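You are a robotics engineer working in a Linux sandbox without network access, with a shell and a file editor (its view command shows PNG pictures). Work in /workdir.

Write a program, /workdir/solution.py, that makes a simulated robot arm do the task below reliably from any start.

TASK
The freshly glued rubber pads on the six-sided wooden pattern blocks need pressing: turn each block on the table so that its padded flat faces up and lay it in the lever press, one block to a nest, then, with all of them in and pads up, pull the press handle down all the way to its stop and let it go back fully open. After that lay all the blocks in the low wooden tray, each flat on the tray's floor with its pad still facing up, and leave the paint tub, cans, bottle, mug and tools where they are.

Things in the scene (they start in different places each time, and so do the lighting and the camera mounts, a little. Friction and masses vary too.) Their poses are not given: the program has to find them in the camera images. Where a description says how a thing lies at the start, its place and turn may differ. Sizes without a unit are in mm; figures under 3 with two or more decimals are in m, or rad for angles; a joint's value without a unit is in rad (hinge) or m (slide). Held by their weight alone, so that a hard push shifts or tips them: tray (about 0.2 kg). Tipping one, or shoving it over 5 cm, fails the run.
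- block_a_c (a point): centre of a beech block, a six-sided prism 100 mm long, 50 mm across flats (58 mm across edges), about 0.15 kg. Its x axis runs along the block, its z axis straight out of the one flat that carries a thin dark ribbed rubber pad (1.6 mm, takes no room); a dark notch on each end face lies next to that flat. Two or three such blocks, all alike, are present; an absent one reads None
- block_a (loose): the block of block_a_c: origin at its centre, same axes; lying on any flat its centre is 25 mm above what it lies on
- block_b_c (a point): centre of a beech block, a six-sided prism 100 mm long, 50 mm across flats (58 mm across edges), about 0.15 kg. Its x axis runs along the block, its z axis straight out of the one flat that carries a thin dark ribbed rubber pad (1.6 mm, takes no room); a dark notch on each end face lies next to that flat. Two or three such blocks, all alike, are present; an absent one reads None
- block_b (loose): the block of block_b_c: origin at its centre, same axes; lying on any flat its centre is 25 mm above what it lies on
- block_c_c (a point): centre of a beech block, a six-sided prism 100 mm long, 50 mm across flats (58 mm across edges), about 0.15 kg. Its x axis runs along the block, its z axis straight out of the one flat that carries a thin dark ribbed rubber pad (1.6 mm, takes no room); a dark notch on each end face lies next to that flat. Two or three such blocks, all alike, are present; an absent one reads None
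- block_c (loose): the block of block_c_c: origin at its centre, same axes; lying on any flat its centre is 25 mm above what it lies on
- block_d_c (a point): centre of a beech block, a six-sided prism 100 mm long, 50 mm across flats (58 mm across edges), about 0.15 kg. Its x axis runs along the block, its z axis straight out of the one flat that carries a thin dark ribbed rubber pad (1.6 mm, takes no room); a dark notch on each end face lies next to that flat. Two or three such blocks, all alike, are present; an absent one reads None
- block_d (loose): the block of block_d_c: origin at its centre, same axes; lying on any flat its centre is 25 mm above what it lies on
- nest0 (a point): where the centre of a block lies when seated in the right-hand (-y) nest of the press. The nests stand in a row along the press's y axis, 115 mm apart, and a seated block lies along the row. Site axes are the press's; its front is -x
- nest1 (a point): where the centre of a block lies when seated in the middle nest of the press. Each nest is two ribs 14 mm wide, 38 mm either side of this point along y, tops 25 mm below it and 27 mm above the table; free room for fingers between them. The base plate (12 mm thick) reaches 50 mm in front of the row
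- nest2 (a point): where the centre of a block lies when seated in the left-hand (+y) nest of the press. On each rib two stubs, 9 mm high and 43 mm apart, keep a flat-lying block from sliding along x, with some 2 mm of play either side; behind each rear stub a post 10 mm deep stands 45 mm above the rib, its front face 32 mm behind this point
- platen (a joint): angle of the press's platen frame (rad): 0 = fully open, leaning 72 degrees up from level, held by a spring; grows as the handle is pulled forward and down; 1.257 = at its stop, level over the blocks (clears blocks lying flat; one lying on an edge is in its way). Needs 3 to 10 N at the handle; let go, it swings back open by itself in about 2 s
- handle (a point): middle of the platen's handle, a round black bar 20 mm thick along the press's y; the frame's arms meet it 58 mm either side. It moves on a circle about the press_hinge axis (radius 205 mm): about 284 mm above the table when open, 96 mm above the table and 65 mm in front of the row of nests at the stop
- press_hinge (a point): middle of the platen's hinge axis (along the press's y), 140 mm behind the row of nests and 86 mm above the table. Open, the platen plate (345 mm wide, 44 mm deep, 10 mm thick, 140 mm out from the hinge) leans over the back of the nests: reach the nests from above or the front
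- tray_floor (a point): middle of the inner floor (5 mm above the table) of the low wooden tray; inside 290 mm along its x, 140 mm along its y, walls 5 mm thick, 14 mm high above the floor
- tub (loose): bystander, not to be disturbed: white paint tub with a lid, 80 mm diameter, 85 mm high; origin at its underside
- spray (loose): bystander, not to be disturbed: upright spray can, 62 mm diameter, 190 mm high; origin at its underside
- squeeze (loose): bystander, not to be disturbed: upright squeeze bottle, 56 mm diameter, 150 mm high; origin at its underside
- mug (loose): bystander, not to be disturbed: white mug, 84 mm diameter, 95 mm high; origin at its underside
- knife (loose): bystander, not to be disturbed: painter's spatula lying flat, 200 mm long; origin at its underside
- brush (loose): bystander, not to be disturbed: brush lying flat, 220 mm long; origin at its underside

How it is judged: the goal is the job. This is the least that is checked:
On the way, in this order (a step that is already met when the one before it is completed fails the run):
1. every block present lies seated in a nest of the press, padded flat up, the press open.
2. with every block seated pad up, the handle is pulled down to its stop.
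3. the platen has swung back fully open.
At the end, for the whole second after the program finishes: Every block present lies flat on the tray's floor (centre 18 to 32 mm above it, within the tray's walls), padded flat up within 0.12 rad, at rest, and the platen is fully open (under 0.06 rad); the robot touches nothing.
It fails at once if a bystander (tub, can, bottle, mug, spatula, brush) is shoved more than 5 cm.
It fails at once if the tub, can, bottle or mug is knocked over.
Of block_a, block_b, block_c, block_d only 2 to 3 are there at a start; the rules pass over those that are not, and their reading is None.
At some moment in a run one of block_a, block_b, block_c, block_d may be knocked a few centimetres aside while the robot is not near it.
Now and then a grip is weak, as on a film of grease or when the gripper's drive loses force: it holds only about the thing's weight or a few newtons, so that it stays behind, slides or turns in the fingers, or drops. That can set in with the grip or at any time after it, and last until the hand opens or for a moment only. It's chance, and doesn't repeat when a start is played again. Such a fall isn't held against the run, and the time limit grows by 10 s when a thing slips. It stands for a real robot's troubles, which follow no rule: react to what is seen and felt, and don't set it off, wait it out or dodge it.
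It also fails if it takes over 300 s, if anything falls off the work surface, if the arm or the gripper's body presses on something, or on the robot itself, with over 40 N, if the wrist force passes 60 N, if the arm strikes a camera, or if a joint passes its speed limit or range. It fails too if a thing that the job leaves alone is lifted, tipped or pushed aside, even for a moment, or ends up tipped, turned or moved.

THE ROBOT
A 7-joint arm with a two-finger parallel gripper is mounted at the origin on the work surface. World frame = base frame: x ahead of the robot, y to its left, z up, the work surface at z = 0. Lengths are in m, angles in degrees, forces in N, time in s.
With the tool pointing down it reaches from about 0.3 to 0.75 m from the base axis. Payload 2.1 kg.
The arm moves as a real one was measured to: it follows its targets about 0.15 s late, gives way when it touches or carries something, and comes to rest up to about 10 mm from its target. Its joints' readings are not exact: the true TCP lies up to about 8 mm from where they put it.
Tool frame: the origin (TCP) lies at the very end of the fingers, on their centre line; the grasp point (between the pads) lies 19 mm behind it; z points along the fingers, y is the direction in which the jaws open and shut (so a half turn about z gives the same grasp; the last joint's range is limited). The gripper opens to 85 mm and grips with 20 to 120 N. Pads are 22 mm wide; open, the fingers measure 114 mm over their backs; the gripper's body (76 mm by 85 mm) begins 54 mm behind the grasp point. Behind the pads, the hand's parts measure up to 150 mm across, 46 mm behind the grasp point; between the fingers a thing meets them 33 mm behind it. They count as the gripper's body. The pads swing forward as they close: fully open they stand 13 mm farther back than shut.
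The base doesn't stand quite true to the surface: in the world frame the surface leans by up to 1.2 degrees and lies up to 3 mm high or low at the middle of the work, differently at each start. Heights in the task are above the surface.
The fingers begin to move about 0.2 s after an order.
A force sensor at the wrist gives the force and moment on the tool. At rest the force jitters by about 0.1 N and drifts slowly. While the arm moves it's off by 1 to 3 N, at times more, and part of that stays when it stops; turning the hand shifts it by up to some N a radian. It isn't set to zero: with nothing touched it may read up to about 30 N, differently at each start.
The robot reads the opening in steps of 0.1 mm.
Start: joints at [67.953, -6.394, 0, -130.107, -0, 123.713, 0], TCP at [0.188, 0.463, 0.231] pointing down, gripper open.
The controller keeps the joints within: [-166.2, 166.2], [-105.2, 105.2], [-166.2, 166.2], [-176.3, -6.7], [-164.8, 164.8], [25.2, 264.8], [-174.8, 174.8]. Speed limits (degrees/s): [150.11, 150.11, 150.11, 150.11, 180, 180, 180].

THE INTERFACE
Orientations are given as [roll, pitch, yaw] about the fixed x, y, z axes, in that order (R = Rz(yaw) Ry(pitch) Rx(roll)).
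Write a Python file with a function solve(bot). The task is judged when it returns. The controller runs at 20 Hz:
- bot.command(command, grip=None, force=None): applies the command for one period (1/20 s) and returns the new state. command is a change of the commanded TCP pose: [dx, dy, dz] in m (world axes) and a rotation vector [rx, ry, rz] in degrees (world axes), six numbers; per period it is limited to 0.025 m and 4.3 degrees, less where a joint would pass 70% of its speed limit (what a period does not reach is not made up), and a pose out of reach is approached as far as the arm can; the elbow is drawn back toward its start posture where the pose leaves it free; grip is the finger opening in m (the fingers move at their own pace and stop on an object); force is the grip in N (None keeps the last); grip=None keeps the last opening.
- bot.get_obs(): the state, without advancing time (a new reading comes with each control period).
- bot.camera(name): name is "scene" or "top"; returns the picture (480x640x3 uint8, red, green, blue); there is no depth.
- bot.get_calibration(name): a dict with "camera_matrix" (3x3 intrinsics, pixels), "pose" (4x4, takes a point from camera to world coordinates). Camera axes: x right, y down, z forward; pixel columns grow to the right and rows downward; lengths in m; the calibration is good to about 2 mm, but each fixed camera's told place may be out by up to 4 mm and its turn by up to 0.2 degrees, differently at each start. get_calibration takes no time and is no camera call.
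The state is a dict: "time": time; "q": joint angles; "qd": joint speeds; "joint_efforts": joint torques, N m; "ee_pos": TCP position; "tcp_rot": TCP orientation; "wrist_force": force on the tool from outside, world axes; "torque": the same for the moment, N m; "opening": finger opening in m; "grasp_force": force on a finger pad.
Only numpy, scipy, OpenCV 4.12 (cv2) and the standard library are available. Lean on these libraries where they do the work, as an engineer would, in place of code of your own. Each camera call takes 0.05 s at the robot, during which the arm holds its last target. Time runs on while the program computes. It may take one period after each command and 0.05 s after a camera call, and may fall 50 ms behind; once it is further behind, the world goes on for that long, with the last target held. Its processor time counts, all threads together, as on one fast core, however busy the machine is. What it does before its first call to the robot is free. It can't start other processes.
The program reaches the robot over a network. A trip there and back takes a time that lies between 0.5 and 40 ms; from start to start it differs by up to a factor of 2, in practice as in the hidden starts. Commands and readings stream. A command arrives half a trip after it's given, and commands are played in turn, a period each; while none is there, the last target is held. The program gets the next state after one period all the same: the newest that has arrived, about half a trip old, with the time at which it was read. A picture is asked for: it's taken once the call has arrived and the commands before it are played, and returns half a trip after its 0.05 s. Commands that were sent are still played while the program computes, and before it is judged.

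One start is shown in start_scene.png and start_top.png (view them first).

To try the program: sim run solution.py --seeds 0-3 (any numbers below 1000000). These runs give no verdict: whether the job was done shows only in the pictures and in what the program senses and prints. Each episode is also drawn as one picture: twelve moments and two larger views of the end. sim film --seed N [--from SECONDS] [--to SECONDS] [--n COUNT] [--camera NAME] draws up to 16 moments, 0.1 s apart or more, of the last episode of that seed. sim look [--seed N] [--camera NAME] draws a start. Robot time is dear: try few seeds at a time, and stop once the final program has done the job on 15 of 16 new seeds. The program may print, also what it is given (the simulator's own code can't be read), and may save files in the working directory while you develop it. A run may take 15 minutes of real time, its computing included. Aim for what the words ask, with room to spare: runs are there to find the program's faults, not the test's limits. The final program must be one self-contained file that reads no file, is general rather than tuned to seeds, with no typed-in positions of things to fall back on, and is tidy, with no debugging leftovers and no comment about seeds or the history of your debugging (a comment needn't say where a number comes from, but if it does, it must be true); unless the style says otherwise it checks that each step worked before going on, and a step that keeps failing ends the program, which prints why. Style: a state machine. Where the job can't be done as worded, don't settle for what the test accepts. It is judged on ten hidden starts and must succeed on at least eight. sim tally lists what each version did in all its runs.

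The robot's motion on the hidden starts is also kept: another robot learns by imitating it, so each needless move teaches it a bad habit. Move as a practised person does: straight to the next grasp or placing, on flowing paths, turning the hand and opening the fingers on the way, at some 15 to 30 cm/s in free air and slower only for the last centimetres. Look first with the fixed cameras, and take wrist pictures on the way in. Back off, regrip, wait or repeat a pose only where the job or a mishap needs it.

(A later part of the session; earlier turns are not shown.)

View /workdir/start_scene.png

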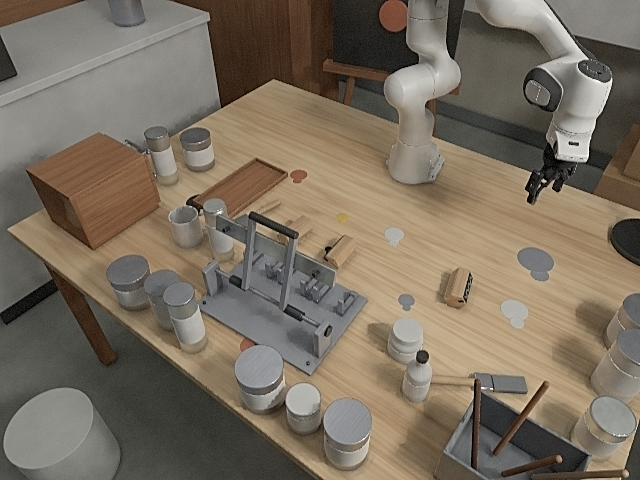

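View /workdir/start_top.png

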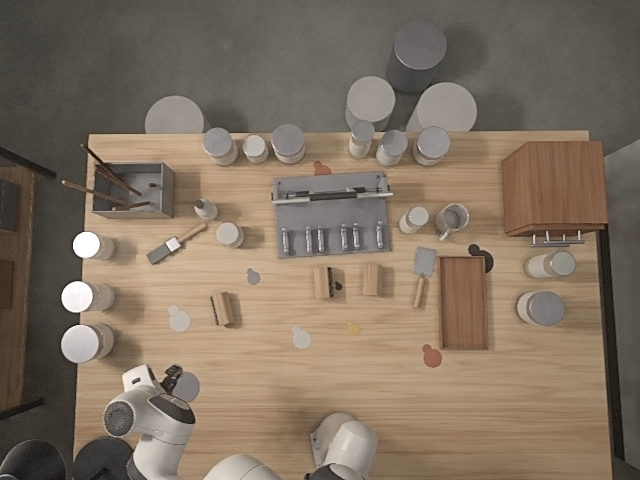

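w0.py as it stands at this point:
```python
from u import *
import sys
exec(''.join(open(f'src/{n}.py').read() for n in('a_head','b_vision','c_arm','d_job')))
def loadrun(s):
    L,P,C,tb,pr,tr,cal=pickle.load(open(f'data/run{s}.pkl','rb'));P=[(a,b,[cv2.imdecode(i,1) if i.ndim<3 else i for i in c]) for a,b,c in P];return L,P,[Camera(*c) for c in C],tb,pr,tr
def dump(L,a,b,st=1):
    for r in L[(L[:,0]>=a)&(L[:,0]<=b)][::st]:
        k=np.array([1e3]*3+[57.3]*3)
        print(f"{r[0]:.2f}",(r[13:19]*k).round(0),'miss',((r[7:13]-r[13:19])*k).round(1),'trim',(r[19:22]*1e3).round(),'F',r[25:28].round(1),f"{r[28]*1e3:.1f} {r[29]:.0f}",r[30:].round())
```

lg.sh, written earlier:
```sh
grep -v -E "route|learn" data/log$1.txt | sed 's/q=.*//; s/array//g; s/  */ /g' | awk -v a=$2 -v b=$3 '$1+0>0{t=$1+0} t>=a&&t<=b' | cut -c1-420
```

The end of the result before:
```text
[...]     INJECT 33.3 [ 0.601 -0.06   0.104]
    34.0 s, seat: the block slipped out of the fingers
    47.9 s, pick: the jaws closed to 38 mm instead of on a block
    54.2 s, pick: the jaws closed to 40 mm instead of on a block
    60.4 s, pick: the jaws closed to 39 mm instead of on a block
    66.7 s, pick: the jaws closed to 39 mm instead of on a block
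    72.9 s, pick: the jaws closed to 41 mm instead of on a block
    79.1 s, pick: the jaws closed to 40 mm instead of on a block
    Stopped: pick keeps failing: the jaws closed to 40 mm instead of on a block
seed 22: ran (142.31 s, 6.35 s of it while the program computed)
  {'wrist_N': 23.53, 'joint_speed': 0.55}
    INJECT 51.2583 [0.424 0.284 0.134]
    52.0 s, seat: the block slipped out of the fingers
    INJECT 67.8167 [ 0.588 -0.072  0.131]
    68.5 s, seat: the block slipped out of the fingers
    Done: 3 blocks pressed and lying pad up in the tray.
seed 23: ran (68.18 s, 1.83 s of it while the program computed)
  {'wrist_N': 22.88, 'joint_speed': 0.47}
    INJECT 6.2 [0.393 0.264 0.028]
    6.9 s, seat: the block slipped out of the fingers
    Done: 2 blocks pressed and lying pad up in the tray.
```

```bash
cd /workdir; bash lg.sh 20 12 110 | grep -v platen; echo; bash lg.sh 21 30 56| grep -v platen;  cat > w3.py <<'E'
from w0 import *
ims=[]
for a in sys.argv[1:]:
  s,ts=a.split(':');L,P,C,tb,pr,tr=loadrun(s)
  for t in ts.split(','):
    st,pose,im=min((p for p in P if len(p[2])==2),key=lambda p:abs(p[0]['time']-float(t)))
    for c,i in zip(C,im): ims.append(crop(View(c,i),pr[:3]+[0,0,.05],r=70,z=3,txt=f"{s} {st['time']:.1f}"))
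sheet(ims,4,'a.png')
E
python3 w3.py 20:17,25,30,41,67,80 21:36,45
```

View /workdir/a.png

```text
 12.62 seat 
 INJECT 14.975 [0.577 0.176 0.102]
 15.7 s, seat: the block slipped out of the fingers
 15.68 recover 
 follow 1 sight 19 0.64>0.67>0.67 d=[-1.5 2.5 -1.4] k=5 press=[-136.3 -21.4 25. ]
 seated y-0.06 0.06 [ 0. -5.4] yaw -0.9
 seated y0.05 0.08 [19.3 4.2] yaw -0.4
 seated y0.17 0.20 [-24. -0.3] yaw 0.7
 found []
 found [(0.38, 0, ([ 0.545, -0.407, 0.025]), ([ 0., 0., 13.]))]
 found [(0.56, 1, ([0.591, 0.11 , 0.063]), ([ 29., -26., -2.])), (0.48, 0, ([ 0.479, -0.364, 0.031]), ([3., 0., 2.]))]
 19.45 choose 
 grip [0.591 0.11 0.063] [ -1. -26. -2.] 0.08 pad 30 cost 0.7
 19.45 reach 
 follow 0 sight 12 0.56>0.50>0.50 d=[0. 0. 0.8] k=0 press=[-10.5 59.3 63.3]
 follow 1 unseen 5.5
 22.46 pick 
 23.4 s, pick: the fingers did not get down round the block
 23.41 recover 
 follow 0 sight 13 0.50>0.44>0.44 d=[ 1.5 0. -1.4] k=0 press=[-9. 59.4 63.3]
 follow 1 sight 11 0.67>0.74>0.74 d=[ 2.5 -1.6 4.5] k=5 press=[-133.8 -23. 25. ]
 25.42 choose 
 grip [0.593 0.11 0.063] [ -1. -26. -3.] 0.08 pad 30 cost 0.39
 25.42 reach 
 follow 0 sight 12 0.44>0.49>0.49 d=[-1.5 -0.9 2.2] k=0 press=[-10.5 58.4 63.3]
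 follow 1 unseen 5.6
 26.87 pick 
 27.9 s, pick: the fingers did not get down round the block
 27.92 recover 
 follow 0 sight 13 0.49>0.43>0.43 d=[ 0.9 0.9 -0.8] k=0 press=[-9.6 59.4 63.3]
 follow 1 sight 12 0.74>0.74>0.74 d=[ 0. 0. -0.8] k=5 press=[-133.8 -23. 25. ]
 29.93 choose 
 grip [0.592 0.11 0.063] [ -1. -26. -1.] 0.08 pad 30 cost 0.39
 29.93 reach 
 follow 0 sight 12 0.43>0.50>0.50 d=[0. 0. 0.] k=0 press=[-9.6 59.4 63.3]
 follow 1 unseen 5.7
 31.38 pick 
 before close [-5.6 -0. 11.3 0.1 -0.2 -0. ]
 closed -0.0 10.663020238280296 [-4.4 9.7 24.3 1. -0.9 -0.1]
 33.4 s, pick: the jaws closed to -0 mm instead of on a block
 33.38 recover 
 follow 0 sight 13 0.50>0.37>0.37 d=[-1. -0.9 -0.1] k=0 press=[-10.6 58.4 63.3]
 follow 1 sight 13 0.74>0.72>0.72 d=[-3.4 1.5 -4.5] k=5 press=[-137.2 -21.5 25. ]
 35.94 choose 
 grip [0.591 0.109 0.063] [ -1. -26. -1.] 0.08 pad 30 cost 0.4
 35.94 reach 
 follow 0 sight 13 0.37>0.43>0.43 d=[-0.6 0. -0.5] k=0 press=[-11.2 58.4 63.3]
 follow 1 unseen 6.2
 37.44 pick 
 before close [-5.2 0.3 9.5 0.3 -0.1 -0.5]
 closed 0.0 13.666402392973396 [-9.3 17.3 21. 1.4 -0.7 -0.2]
 39.5 s, pick: the jaws closed to 0 mm instead of on a block
 39.49 recover 
 follow 0 sight 13 0.43>0.31>0.31 d=[1.5 0. 3.6] k=0 press=[-9.7 58.5 63.3]
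 follow 1 sight 13 0.72>0.69>0.69 d=[ 2.5 -1.5 2.3] k=5 press=[-134.7 -23. 25. ]
 seated y-0.06 0.05 [-0. -6.5] yaw 0.9
 seated y0.05 0.08 [18. -9.] yaw 2.6
 seated y0.17 0.23 [-23.7 -3.3] yaw 5.6
 found []
 found [(0.37, 0, ([ 0.549, -0.406, 0.025]), ([ 0., 0., 12.]))]
 found [(0.71, 1, ([0.603, 0.145, 0.052]), ([ 31., -14., -84.])), (0.48, 1, ([0.608, 0.18 , 0.057]), ([ -3., 26., -90.]))]
 43.26 choose 
 grip [0.465 0.031 0.025] [-30. 0. -17.] 0.08 pad -90 cost 0.54
 43.26 reach 
 follow 0 sight 13 0.71>0.67>0.67 d=[-0.9 -0.9 0.8] k=0 press=[-0.3 93.4 52.1]
 follow 1 sight 13 0.69>0.50>0.50 d=[-2.5 0. -2.3] k=5 press=[-137.2 -23. 25. ]
 45.62 pick 
 before close [ 0.9 1.1 -2.2 0.1 -0. -0.1]
 closed 0.049210000000000004 52.80856699124456 [ 4.5 2. 2.2 0.3 -0.4 -0.1]
 47.99 turn 
 lowered True [-0.5 3. -2.1 -0.1 -0.2 0.2] 0.049210000000000004
 follow 0 sight 20 0.67>0.71>0.71 d=[1.5 2.4 0. ] k=0 press=[ 1.1 95.9 52.1]
 follow 1 sight 12 0.60>0.65>0.65 d=[-2.5 -1. -1.4] k=5 press=[-163.2 -19.7 25. ]
 51.34 choose 
 grip [0.437 0.035 0.025] [-30. 0. -18.] 0.08 pad -90 cost 0.24
 51.34 pick 
 before close [-1. -0.3 -1.8 -0.3 0.2 -0.1]
 closed 0.049077 53.057835758663714 [ 1.4 -0.6 1.9 0. -0.2 -0.3]
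 55.04 turn 
 lowered True [ 0.5 4. 1.2 0.1 -0.2 0.2] 0.049077
 follow 0 sight 20 0.71>0.71>0.71 d=[0. 0. 0.] k=0 press=[ 1.1 95.9 52.1]
 follow 1 sight 12 0.60>0.55>0.55 d=[ 1. -2.5 0. ] k=0 press=[-160.3 -18.7 25. ]
 58.35 choose 
 grip [0.44 0.035 0.025] [-30. 0. -19.] 0.08 pad -30 cost 0.24
 58.35 pick 
 before close [-1. -0.4 -1.7 -0.3 0.2 -0.1]
 closed 0.049077 52.207707131747156 [ 1.2 -0.8 1.5 0. -0.1 -0.3]
 62.15 seat 
 INJECT 64.05 [ 0.559 -0.039 0.098]
 64.8 s, seat: the block slipped out of the fingers
 64.75 recover 
 follow 0 sight 20 0.71>0.72>0.72 d=[-4.9 -2.5 2.3] k=0 press=[-3.7 93.3 52.1]
 seated y-0.06 0.17 [26.5 6.6] yaw 1.0
 seated y0.05 0.10 [18. -6.4] yaw 1.5
 found []
 found [(0.38, 0, ([ 0.547, -0.406, 0.025]), ([ 0., 0., 12.]))]
 found [(0.49, 1, ([ 0.579, -0.02 , 0.051]), ([ 0., -12., -7.]))]
 follow 0 sight 19 0.72>0.69>0.69 d=[-2.5 0. 0. ] k=0 press=[-6.2 93.2 52.1]
 seated y-0.06 0.14 [4.2 5. ] yaw 2.0
 seated y0.05 0.09 [17.6 0.8] yaw -5.6
 found []
 found [(0.34, 0, ([ 0.54 , -0.41 , 0.025]), ([ 0., 0., 15.]))]
 found [(0.76, 1, ([ 0.596, -0.06 , 0.052]), ([ 2., 0., -91.])), (0.36, 0, ([ 0.583, -0.023, 0.063]), ([-5., 2., -2.]))]
 73.13 choose 
 grip [0.596 0.144 0.052] [ 1. -14. -81.] 0.08 pad -90 cost 1.95
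 73.13 reach 
 follow 0 sight 12 0.69>0.61>0.61 d=[ 0.6 -0.9 1.7] k=0 press=[-5.6 92.3 52.1]
 follow 1 sight 17 0.76>0.75>0.75 d=[0. 0. 0.] k=0 press=[ -1.8 -110.1 52.5]
 75.94 pick 
 before close [ 0.3 0.3 2. 0.1 -0. -0.1]
 closed 0.050141000000000005 51.245114053599536 [ 1.9 0.2 3.2 0.2 -0.1 0. ]
 78.44 turn 
 lowered True [ 1.7 3.1 6.1 0.4 -0.3 0.2] 0.050141000000000005
 follow 0 sight 13 0.60>0.45>0.56 d=[-7.1 -4.8 15. ] k=0 press=[-157.1 -16.7 25. ]
 follow 1 sight 17 0.75>0.76>0.76 d=[0. 0. 0.] k=0 press=[ -1.8 -110.1 52.5]
 82.59 choose 
 grip [0.443 0.037 0.025] [-30. 0. -8.] 0.08 pad -30 cost 0.55
 82.59 reach 
 follow 0 sight 20 0.56>0.68>0.68 d=[ 0.6 4. -4.5] k=0 press=[-156.6 -12.7 25. ]
 follow 1 sight 17 0.76>0.76>0.76 d=[0. 0. 0.] k=0 press=[ -1.8 -110.1 52.5]
 85.93 pick 
 before close [ 0.4 1.2 -1.8 0.1 0.2 0.3]
 closed 0.050008000000000004 50.33320483060379 [ 6.6 2.2 2.2 -0. -0.5 0.4]
 88.13 seat 
 held 0.58 along -3.4 across -2.5 yaw -2.0
 lowered True [ 0. 1.1 0.8 0.2 0.3 -0.2] 0.050008000000000004
 seated y0.05 0.58 [-1.8 -0.5] yaw -1.5
 follow 1 sight 17 0.76>0.71>0.71 d=[0. 0. 0.] k=0 press=[ -1.8 -110.1 52.5]
 93.53 choose 
 grip [ 0.596 -0.06 0.052] [ 30. 0. -91.] 0.08 pad -90 cost 1.62
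 93.53 reach 
 seated y0.05 0.55 [-2.1 -0.2] yaw -1.4
 follow 1 sight 10 0.71>0.69>0.69 d=[0. 0. 0.] k=0 press=[ -1.8 -110.1 52.5]
 96.19 pick 
 before close [ 0.4 -0.3 0.8 0. 0.1 -0. ]
 closed 0.049210000000000004 52.549009965732694 [ 0.5 -0.2 0.7 0. 0. -0. ]
 98.59 turn 
 102.1 s, turn: the hand ran into something
 102.09 recover 
 102.09 turn 
 lowered True [-1.4 0.1 -1.9 0.1 -0. -0.1] 0.049210000000000004
 REJECT [-0.0151276 -0.01291682 0.01999129]
 seated y0.05 0.61 [-1.5 -0.2] yaw -1.4
 follow 1 unseen 5.9
 103.84 choose 
 grip [ 0.475 -0.073 0.025] [-30. 0. -37.] 0.08 pad -30 cost 0.24
 103.84 pick 
 before close [-0.8 -2.6 -1.5 -0.3 0.1 -0.3]
 closed 0.049077 52.14076832247315 [ 1.2 -4.7 2.2 -0.1 -0.3 -0.5]
 107.34 seat 
 held 0.58 along -2.1 across -2.5 yaw 0.9
 lowered True [-0.3 1.5 1.1 0.1 0.2 -0.1] 0.049077
 seated y0.05 0.56 [-2.4 -0.2] yaw -1.4
 seated y-0.06 0.53 [-1.2 0.8] yaw 0.6

 30.50 seat 
 INJECT 33.3 [ 0.601 -0.06 0.104]
 34.0 s, seat: the block slipped out of the fingers
 34.00 recover 
 seated y0.17 0.48 [1.2 0.1] yaw -0.9
 seated y-0.06 0.02 [24.4 -8.4] yaw -1.7
 seated y0.05 0.07 [17. -3.9] yaw -1.0
 found []
 found [(0.35, 0, ([ 0.583, -0.46 , 0.025]), ([ 0., 0., 25.]))]
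 found [(0.4, 0, ([ 0.55 , -0.42 , 0.046]), ([ 37., -14., 12.])), (0.41, 0, ([ 0.494, -0.295, 0.04 ]), ([35., 0., -7.]))]
 seated y0.17 0.49 [1.2 0.1] yaw -0.9
 seated y-0.06 0.20 [-5.7 -1.6] yaw -3.8
 seated y0.05 0.08 [16.7 -5.3] yaw 2.9
 found []
 found [(0.41, 0, ([ 0.289, -0.341, 0.025]), ([ 0., 0., -93.])), (0.39, 0, ([ 0.558, -0.405, 0.025]), ([ 0., 0., 13.]))]
 found [(0.6, 1, ([ 0.621, -0.073, 0.075]), ([17., 26., 82.])), (0.37, 0, ([ 0.605, -0.112, 0.051]), ([ 38., -16., 81.])), (0.43, 1, ([ 0.622, -0.027, 0.082]), ([ 36., 32., -92.]))]
 42.12 choose 
 grip [ 0.621 -0.073 0.075] [-13. 26. 82.] 0.08 pad 30 cost 0.79
 42.12 reach 
 seated y0.17 0.48 [1.5 0.3] yaw 1.0
 follow 1 sight 12 0.60>0.55>0.55 d=[-4. 4. 4.5] k=0 press=[ 4.9 -123.6 75.4]
 45.37 pick 
 before close [ 0.3 0.4 1.5 -0. 0.2 0.1]
 closed 0.038437 45.63906429335475 [-6.7 -0.6 6.3 0.4 0.5 -0.4]
 47.9 s, pick: the jaws closed to 38 mm instead of on a block
 47.92 recover 
 seated y0.17 0.47 [1.5 0.3] yaw 1.2
 follow 1 sight 11 0.55>0.60>0.60 d=[-1.6 -2.5 -2.2] k=0 press=[ 3.4 -126.2 75.4]
 50.27 choose 
 grip [ 0.615 -0.071 0.075] [-13. 26. 85.] 0.08 pad 30 cost 0.39
 50.27 reach 
 seated y0.17 0.48 [1.5 0.3] yaw 1.0
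 follow 1 sight 10 0.60>0.56>0.56 d=[0. 0. 0.] k=0 press=[ 3.4 -126.2 75.4]
 51.62 pick 
 before close [-0.1 0.3 1. 0.1 -0.1 -0. ]
 closed 0.039767000000000004 44.976210112217814 [-1.3 -0.2 4.9 -0.1 -0.1 -0.4]
 54.2 s, pick: the jaws closed to 40 mm instead of on a block
 54.17 recover 
 seated y0.17 0.49 [1.5 0.3] yaw 1.2
 follow 1 sight 10 0.56>0.57>0.57 d=[1.5 0. 1.4] k=0 press=[ 4.9 -126.1 75.4]
```

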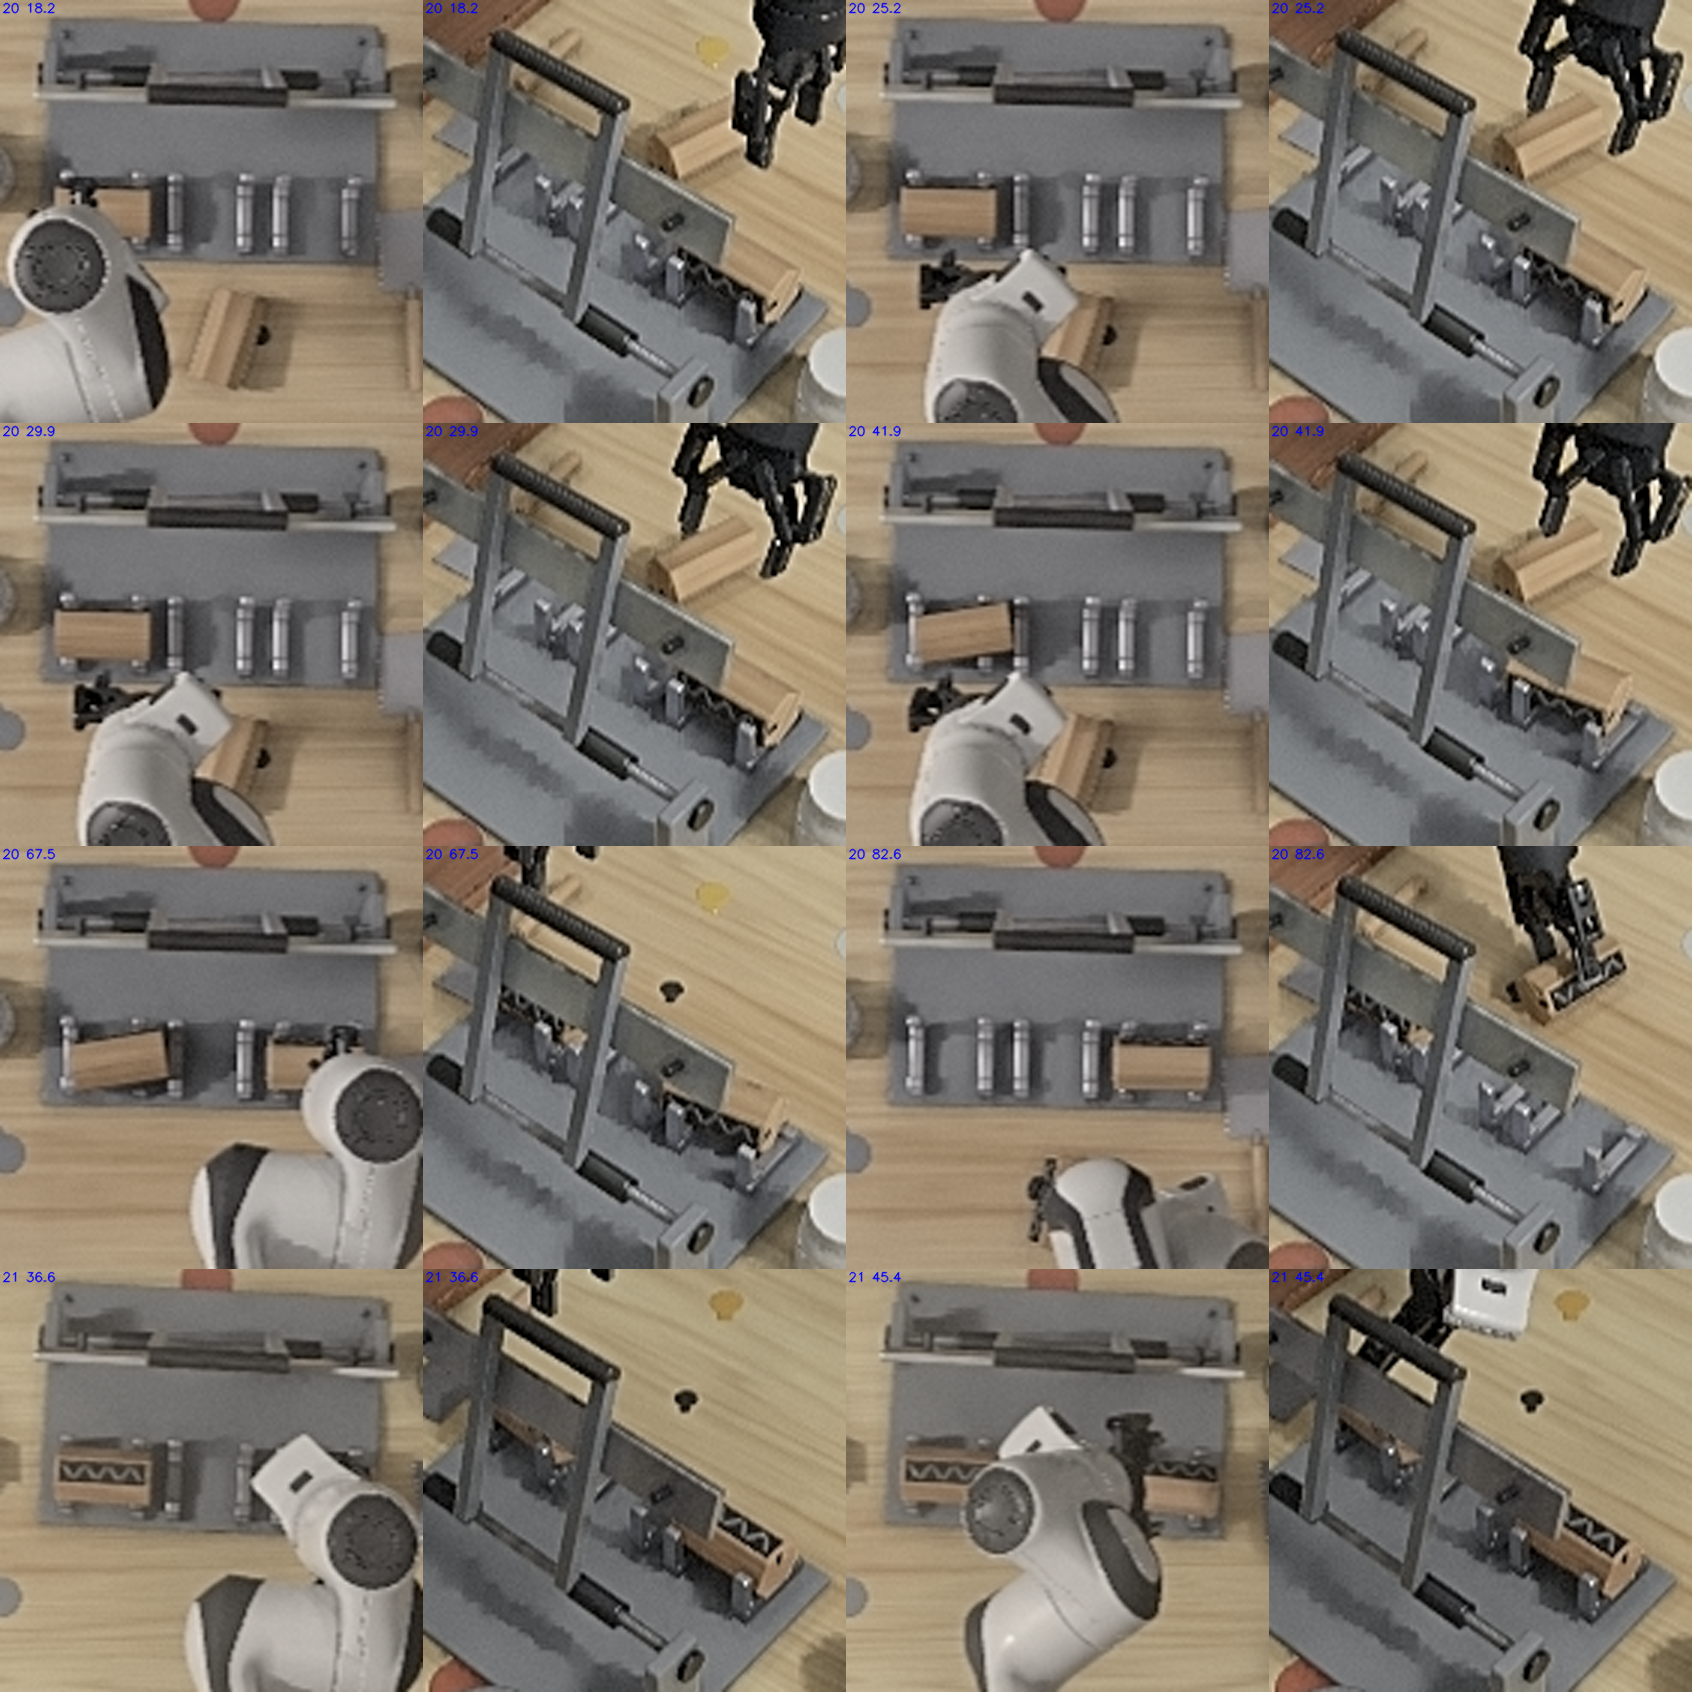

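```bash
cd /workdir; grep -A2 "98.59 turn" data/log20.txt; python3 - <<'E'
from w0 import *
np.set_printoptions(linewidth=250,suppress=True)
L,P,C,tb,pr,tr=loadrun('20');print(pr);dump(L,100.8,103.2,2)
E
grep -E "learn|^ +[0-9.]+ [a-z]" data/log20.txt | sed 's/q=.*//' | tr -s ' ' | tr '\n' '|'; grep -h lowered data/log{5,7,9,10,11,12,13,14,16,18}.txt | tr -d '[]' | awk '{printf "%s ", $5}'
```

```text
     98.59 turn q=[ -11.   24.    6. -140.    3.  194.   82.] trim=[ 3. -0.  3. 18.  1. -7.]
        route [[0.596, -0.06, 0.053], [0.588, -0.059, 0.113], [0.51, -0.07, 0.083], [0.476, -0.075, 0.042]] 0.0022
    102.1 s, turn: the hand ran into something
[ 0.60032874  0.0504714   0.          0.          0.         -0.02317488]
100.84 [495. -67.  62.  17.   0. -45.] miss [ 1.6 -0.3  0.3  0.1 -0.3  0.1] trim [ 3. -4.  5.] F [10.4 -3.7  0.7] 49.2 52 [ -44.   12.   34. -145.   26.  163.    9.]
100.94 [493. -67.  58.  19.   0. -43.] miss [ 0.6 -0.9  0.4  0.2 -0.3  0.1] trim [ 3. -4.  5.] F [10.  -3.3  0.7] 49.2 52 [ -48.   13.   37. -145.   32.  164.    1.]
101.04 [490. -67.  53.  22.   0. -42.] miss [ 0.7 -0.7  1.1  0.3 -0.3  0.1] trim [ 4. -4.  5.] F [10.5 -3.4  0.9] 49.2 52 [ -52.   14.   40. -146.   38.  165.   -7.]
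101.14 [487. -69.  49.  24.   0. -41.] miss [ 1.2  0.8  1.3  0.4 -0.3  0.1] trim [ 4. -4.  5.] F [ 8.8 -3.2  1. ] 49.2 52 [ -56.   16.   44. -146.   43.  165.  -14.]
101.24 [484. -73.  46.  26.   0. -40.] miss [ 1.3  4.6  0.9  0.6 -0.   0.3] trim [ 4. -4.  6.] F [ 9.4 -3.5  0.7] 49.2 52 [ -59.   17.   46. -146.   46.  165.  -20.]
101.34 [483. -75.  44.  28.  -0. -39.] miss [ 1.   6.7 -0.1  0.3  0.1  0.4] trim [ 5. -2.  6.] F [ 9.9 -4.2  1. ] 49.2 52 [ -62.   18.   48. -145.   49.  164.  -25.]
101.44 [482. -75.  42.  29.  -0. -38.] miss [ 0.2  6.4 -1.2 -0.1  0.2  0.4] trim [ 5. -0.  6.] F [ 9.2 -4.7  0.6] 49.2 52 [ -64.   19.   49. -145.   51.  164.  -29.]
101.54 [482. -72.  39.  30.  -0. -38.] miss [-0.5  3.7 -2.1 -0.5  0.2  0.2] trim [5. 1. 5.] F [10.2 -4.1  0.7] 49.2 52 [ -64.   20.   49. -145.   53.  164.  -31.]
101.64 [482. -68.  37.  31.  -0. -37.] miss [-0.6 -0.1 -2.6 -0.8  0.  -0.1] trim [5. 2. 5.] F [ 9.6 -4.3  0.4] 49.2 52 [ -64.   21.   49. -145.   53.  164.  -32.]
101.74 [483. -65.  34.  31.  -0. -37.] miss [-1.2 -3.2 -2.6 -0.7  0.1 -0.2] trim [4. 2. 4.] F [ 9.8 -3.6  0.8] 49.2 52 [ -64.   22.   49. -145.   53.  165.  -32.]
101.84 [483. -63.  32.  30.  -0. -37.] miss [-1.6 -5.5 -2.6 -0.4  0.3 -0.3] trim [4. 1. 3.] F [10.2 -3.7  0.4] 49.2 52 [ -63.   22.   49. -145.   53.  166.  -32.]
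101.94 [483. -63.  29.  30.  -0. -37.] miss [-1.1 -5.1 -2.2 -0.2  0.3 -0.2] trim [ 4. -1.  2.] F [10.1 -3.   0.4] 49.2 52 [ -62.   22.   49. -145.   53.  166.  -32.]
102.04 [482. -66.  26.  30.  -0. -37.] miss [-0.4 -2.7 -1.5 -0.   0.2 -0.1] trim [ 3. -2.  2.] F [10.4 -3.6  0.9] 49.2 52 [ -62.   23.   48. -145.   53.  166.  -32.]
102.19 [482. -67.  25.  30.  -0. -37.] miss [-0.2 -0.   0.2 -0.1  0.3 -0.2] trim [ 3. -3.  2.] F [ 3.1 -1.  12.5] 49.2 54 [ -62.   23.   48. -144.   54.  166.  -33.]
102.29 [482. -68.  26.  30.  -0. -37.] miss [-0.6  1.4  1.  -0.   0.4 -0.1] trim [ 3. -3.  2.] F [10.1 -3.3  0.5] 49.2 52 [ -62.   23.   47. -144.   54.  166.  -33.]
102.39 [483. -70.  29.  30.  -0. -38.] miss [-0.8  3.1  1.8 -0.1  0.3 -0. ] trim [ 3. -2.  2.] F [ 9.3 -3.8 -0.3] 49.2 52 [ -62.   22.   47. -144.   54.  165.  -33.]
102.49 [483. -70.  35.  30.  -0. -38.] miss [-1.6  3.5  1.3 -0.3  0.1  0.1] trim [ 3. -1.  3.] F [ 9.8 -3.8  0.1] 49.2 52 [ -62.   21.   47. -144.   54.  164.  -33.]
102.59 [484. -70.  40.  30.  -0. -38.] miss [-2.5  2.5 -0.3 -0.4  0.1  0.1] trim [ 2. -0.  3.] F [10.2 -4.1  0.8] 49.2 52 [ -61.   19.   46. -144.   55.  163.  -32.]
102.69 [484. -68.  40.  30.  -0. -37.] miss [-2.5  0.7 -1.2 -0.1  0.1 -0.2] trim [1. 0. 3.] F [10.5 -4.6  1.4] 49.2 52 [ -60.   19.   45. -144.   55.  162.  -32.]
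102.79 [482. -65.  37.  30.   0. -37.] miss [-0.9 -1.9 -1.   0.1 -0.1 -0.4] trim [1. 0. 2.] F [10.  -3.8  0.5] 49.2 52 [ -58.   19.   44. -144.   55.  162.  -32.]
102.89 [481. -64.  34.  30.   0. -37.] miss [ 0.8 -3.6 -0.3  0.1 -0.4 -0.2] trim [ 0. -0.  2.] F [10.1 -3.4  0.6] 49.2 52 [ -58.   19.   44. -144.   56.  163.  -33.]
102.99 [480. -64.  30.  30.   0. -38.] miss [ 1.8 -3.3  0.3  0.  -0.4  0.2] trim [ 1. -1.  2.] F [ 9.8 -3.6  0.5] 49.2 52 [ -57.   20.   44. -144.   57.  163.  -34.]
103.09 [479. -65.  28.  30.   0. -38.] miss [ 2.6 -1.9  0.3  0.  -0.2  0.3] trim [ 1. -2.  2.] F [ 9.3 -3.7  0.6] 49.2 52 [ -57.   20.   43. -144.   58.  164.  -35.]
103.19 [479. -67.  26.  30.   0. -38.] miss [ 2.4 -0.5 -0.2 -0.  -0.1  0.2] trim [ 2. -3.  2.] F [ 9.8 -4.1  0.8] 49.2 52 [ -57.   21.   43. -144.   58.  164.  -35.]
 0.21 choose | 0.21 reach | learn [-0.22 0.97 -0.1 ] -5.5 was 0.0| learn [-0.72 -0.1 0.68] -1.1 was -0.0| 4.12 pick | learn [0. 0. 1.] -3.5 was -0.2| 6.17 turn | 9.28 choose | 9.28 pick | learn [0. 0. 1.] -3.2 was -3.3| 12.62 seat | 15.7 s, seat: the block slipped out of the fingers| 15.68 recover | learn [-0.37 0.92 -0.16] -2.3 was -4.1| learn [-0.69 -0.16 0.71] 0.3 was -0.7| 19.45 choose | 19.45 reach | learn [-0.39 0.9 -0.17] -4.6 was -3.0| learn [-0.71 -0.17 0.69] -2.1 was -0.1| 22.46 pick | 23.4 s, pick: the fingers did not get down round the block| 23.41 recover | learn [-0.4 0.9 -0.17] -4.1 was -4.2| learn [-0.69 -0.17 0.71] -3.8 was -1.7| 25.42 choose | 25.42 reach | learn [-0.39 0.9 -0.17] -4.1 was -4.2| learn [-0.71 -0.17 0.69] -3.1 was -2.6| 26.87 pick | 27.9 s, pick: the fingers did not get down round the block| 27.92 recover | learn [-0.4 0.9 -0.17] -4.2 was -4.1| learn [-0.69 -0.17 0.7 ] -4.4 was -2.8| 29.93 choose | 29.93 reach | learn [-0.39 0.9 -0.17] -4.3 was -4.2| learn [-0.71 -0.17 0.69] -2.6 was -3.1| 31.38 pick | 33.4 s, pick: the jaws closed to -0 mm instead of on a block| 33.38 recover | learn [-0.39 0.9 -0.17] -3.4 was -4.2| learn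 [-0.69 -0.17 0.71] -4.0 was -3.1| 35.94 choose | 35.94 reach | learn [-0.39 0.9 -0.17] -4.3 was -4.1| learn [-0.7 -0.17 0.69] -2.6 was -3.1| 37.44 pick | 39.5 s, pick: the jaws closed to 0 mm instead of on a block| 39.49 recover | learn [-0.39 0.91 -0.17] -3.3 was -4.1| learn [-0.69 -0.17 0.71] -4.1 was -3.2| 43.26 choose | 43.26 reach | 45.62 pick | learn [0. 0. 1.] -2.4 was -3.7| 47.99 turn | learn [-0.41 0.89 -0.18] -4.2 was -3.6| learn [-0.69 -0.18 0.71] 4.8 was -1.8| 51.34 choose | 51.34 pick | learn [0. 0. 1.] -2.1 was -2.2| 55.04 turn | 58.35 choose | 58.35 pick | learn [0. 0. 1.] -2.1 was -2.2| 62.15 seat | 64.8 s, seat: the block slipped out of the fingers| 64.75 recover | learn [-0.52 0.83 -0.21] -0.9 was -2.2| learn [-0.63 -0.21 0.74] -0.0 was 0.8| learn [-0.27 0.96 -0.1 ] -2.8 was -3.9| learn [-0.61 -0.1 0.79] 1.3 was -0.1| 73.13 choose | 73.13 reach | 75.94 pick | 78.44 turn | 82.59 choose | 82.59 reach | learn [-0.39 0.91 -0.16] -0.6 was -4.0| learn [-0.69 -0.16 0.71] 3.4 was -0.4| 85.93 pick | learn [0. 0. 1.] -2.4 was -2.2| 88.13 seat | learn [ 1. -0.03 0. ] -5.1 was -2.6| learn [-0.43 0.88 -0.2 ] -4.3 was -2.9| learn [-0.72 -0.2 0.66] 9.4 was 2.6| 93.53 choose | 93.53 reach | learn [-0.49 0.84 -0.21] -2.0 was -2.5| learn [-0.67 -0.21 0.71] 0.6 was 5.0| 96.19 pick | 98.59 turn | 102.1 s, turn: the hand ran into something| 102.09 recover | 102.09 turn | 103.84 choose | 103.84 pick | learn [0. 0. 1.] -2.5 was -2.2| 107.34 seat | learn [ 1. -0.02 0. ] -7.2 was -4.7| 112.20 choose | 112.20 take_handle | learn [-0.52 0.83 -0.21] 0.2 was -1.0| learn [-0.64 -0.21 0.74] -2.7 was -3.0| 117.67 pull | 120.53 let_open | learn [-0.51 0.84 -0.22] -0.1 was -0.5| learn [-0.66 -0.22 0.72] -5.4 was -1.7| 123.79 choose | 123.79 reach | 127.36 pick | 129.81 stow | 133.12 choose | 133.12 reach | 136.42 pick | 138.87 stow | 142.82 choose | 142.82 finish | learn [-0.61 0.75 -0.24] 1.5 was 0.7| learn [-0.59 -0.24 0.77] -1.0 was 0.1|0.5 -1.1 1. 2.3 -0.1 -0.2 3.3 0.2 0.5 6.5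 1.4 3.2 -2.1 1.3 2.4 2.6 0.1 -1. -0. 0.5 -1.6 1.4 4.7 -0.4 -1.2 -1.6 0.3 1. -0.7 0.1 5.3 3.9 0. 0.4 -0.8 1. 1.7 0.8 -1. -1.1 -0.3 3.9 4. -0.3 1.1 1.8 -1.6 1.4 2.4 -0.2 2.2 1. 1.2 0.3 -0.2 -0.1 0.5 1.3 3.3 -0.5 -1.5 -0.2 0.5 -1.8 -1.2 1.5 1.8 1.7 -5.2
```

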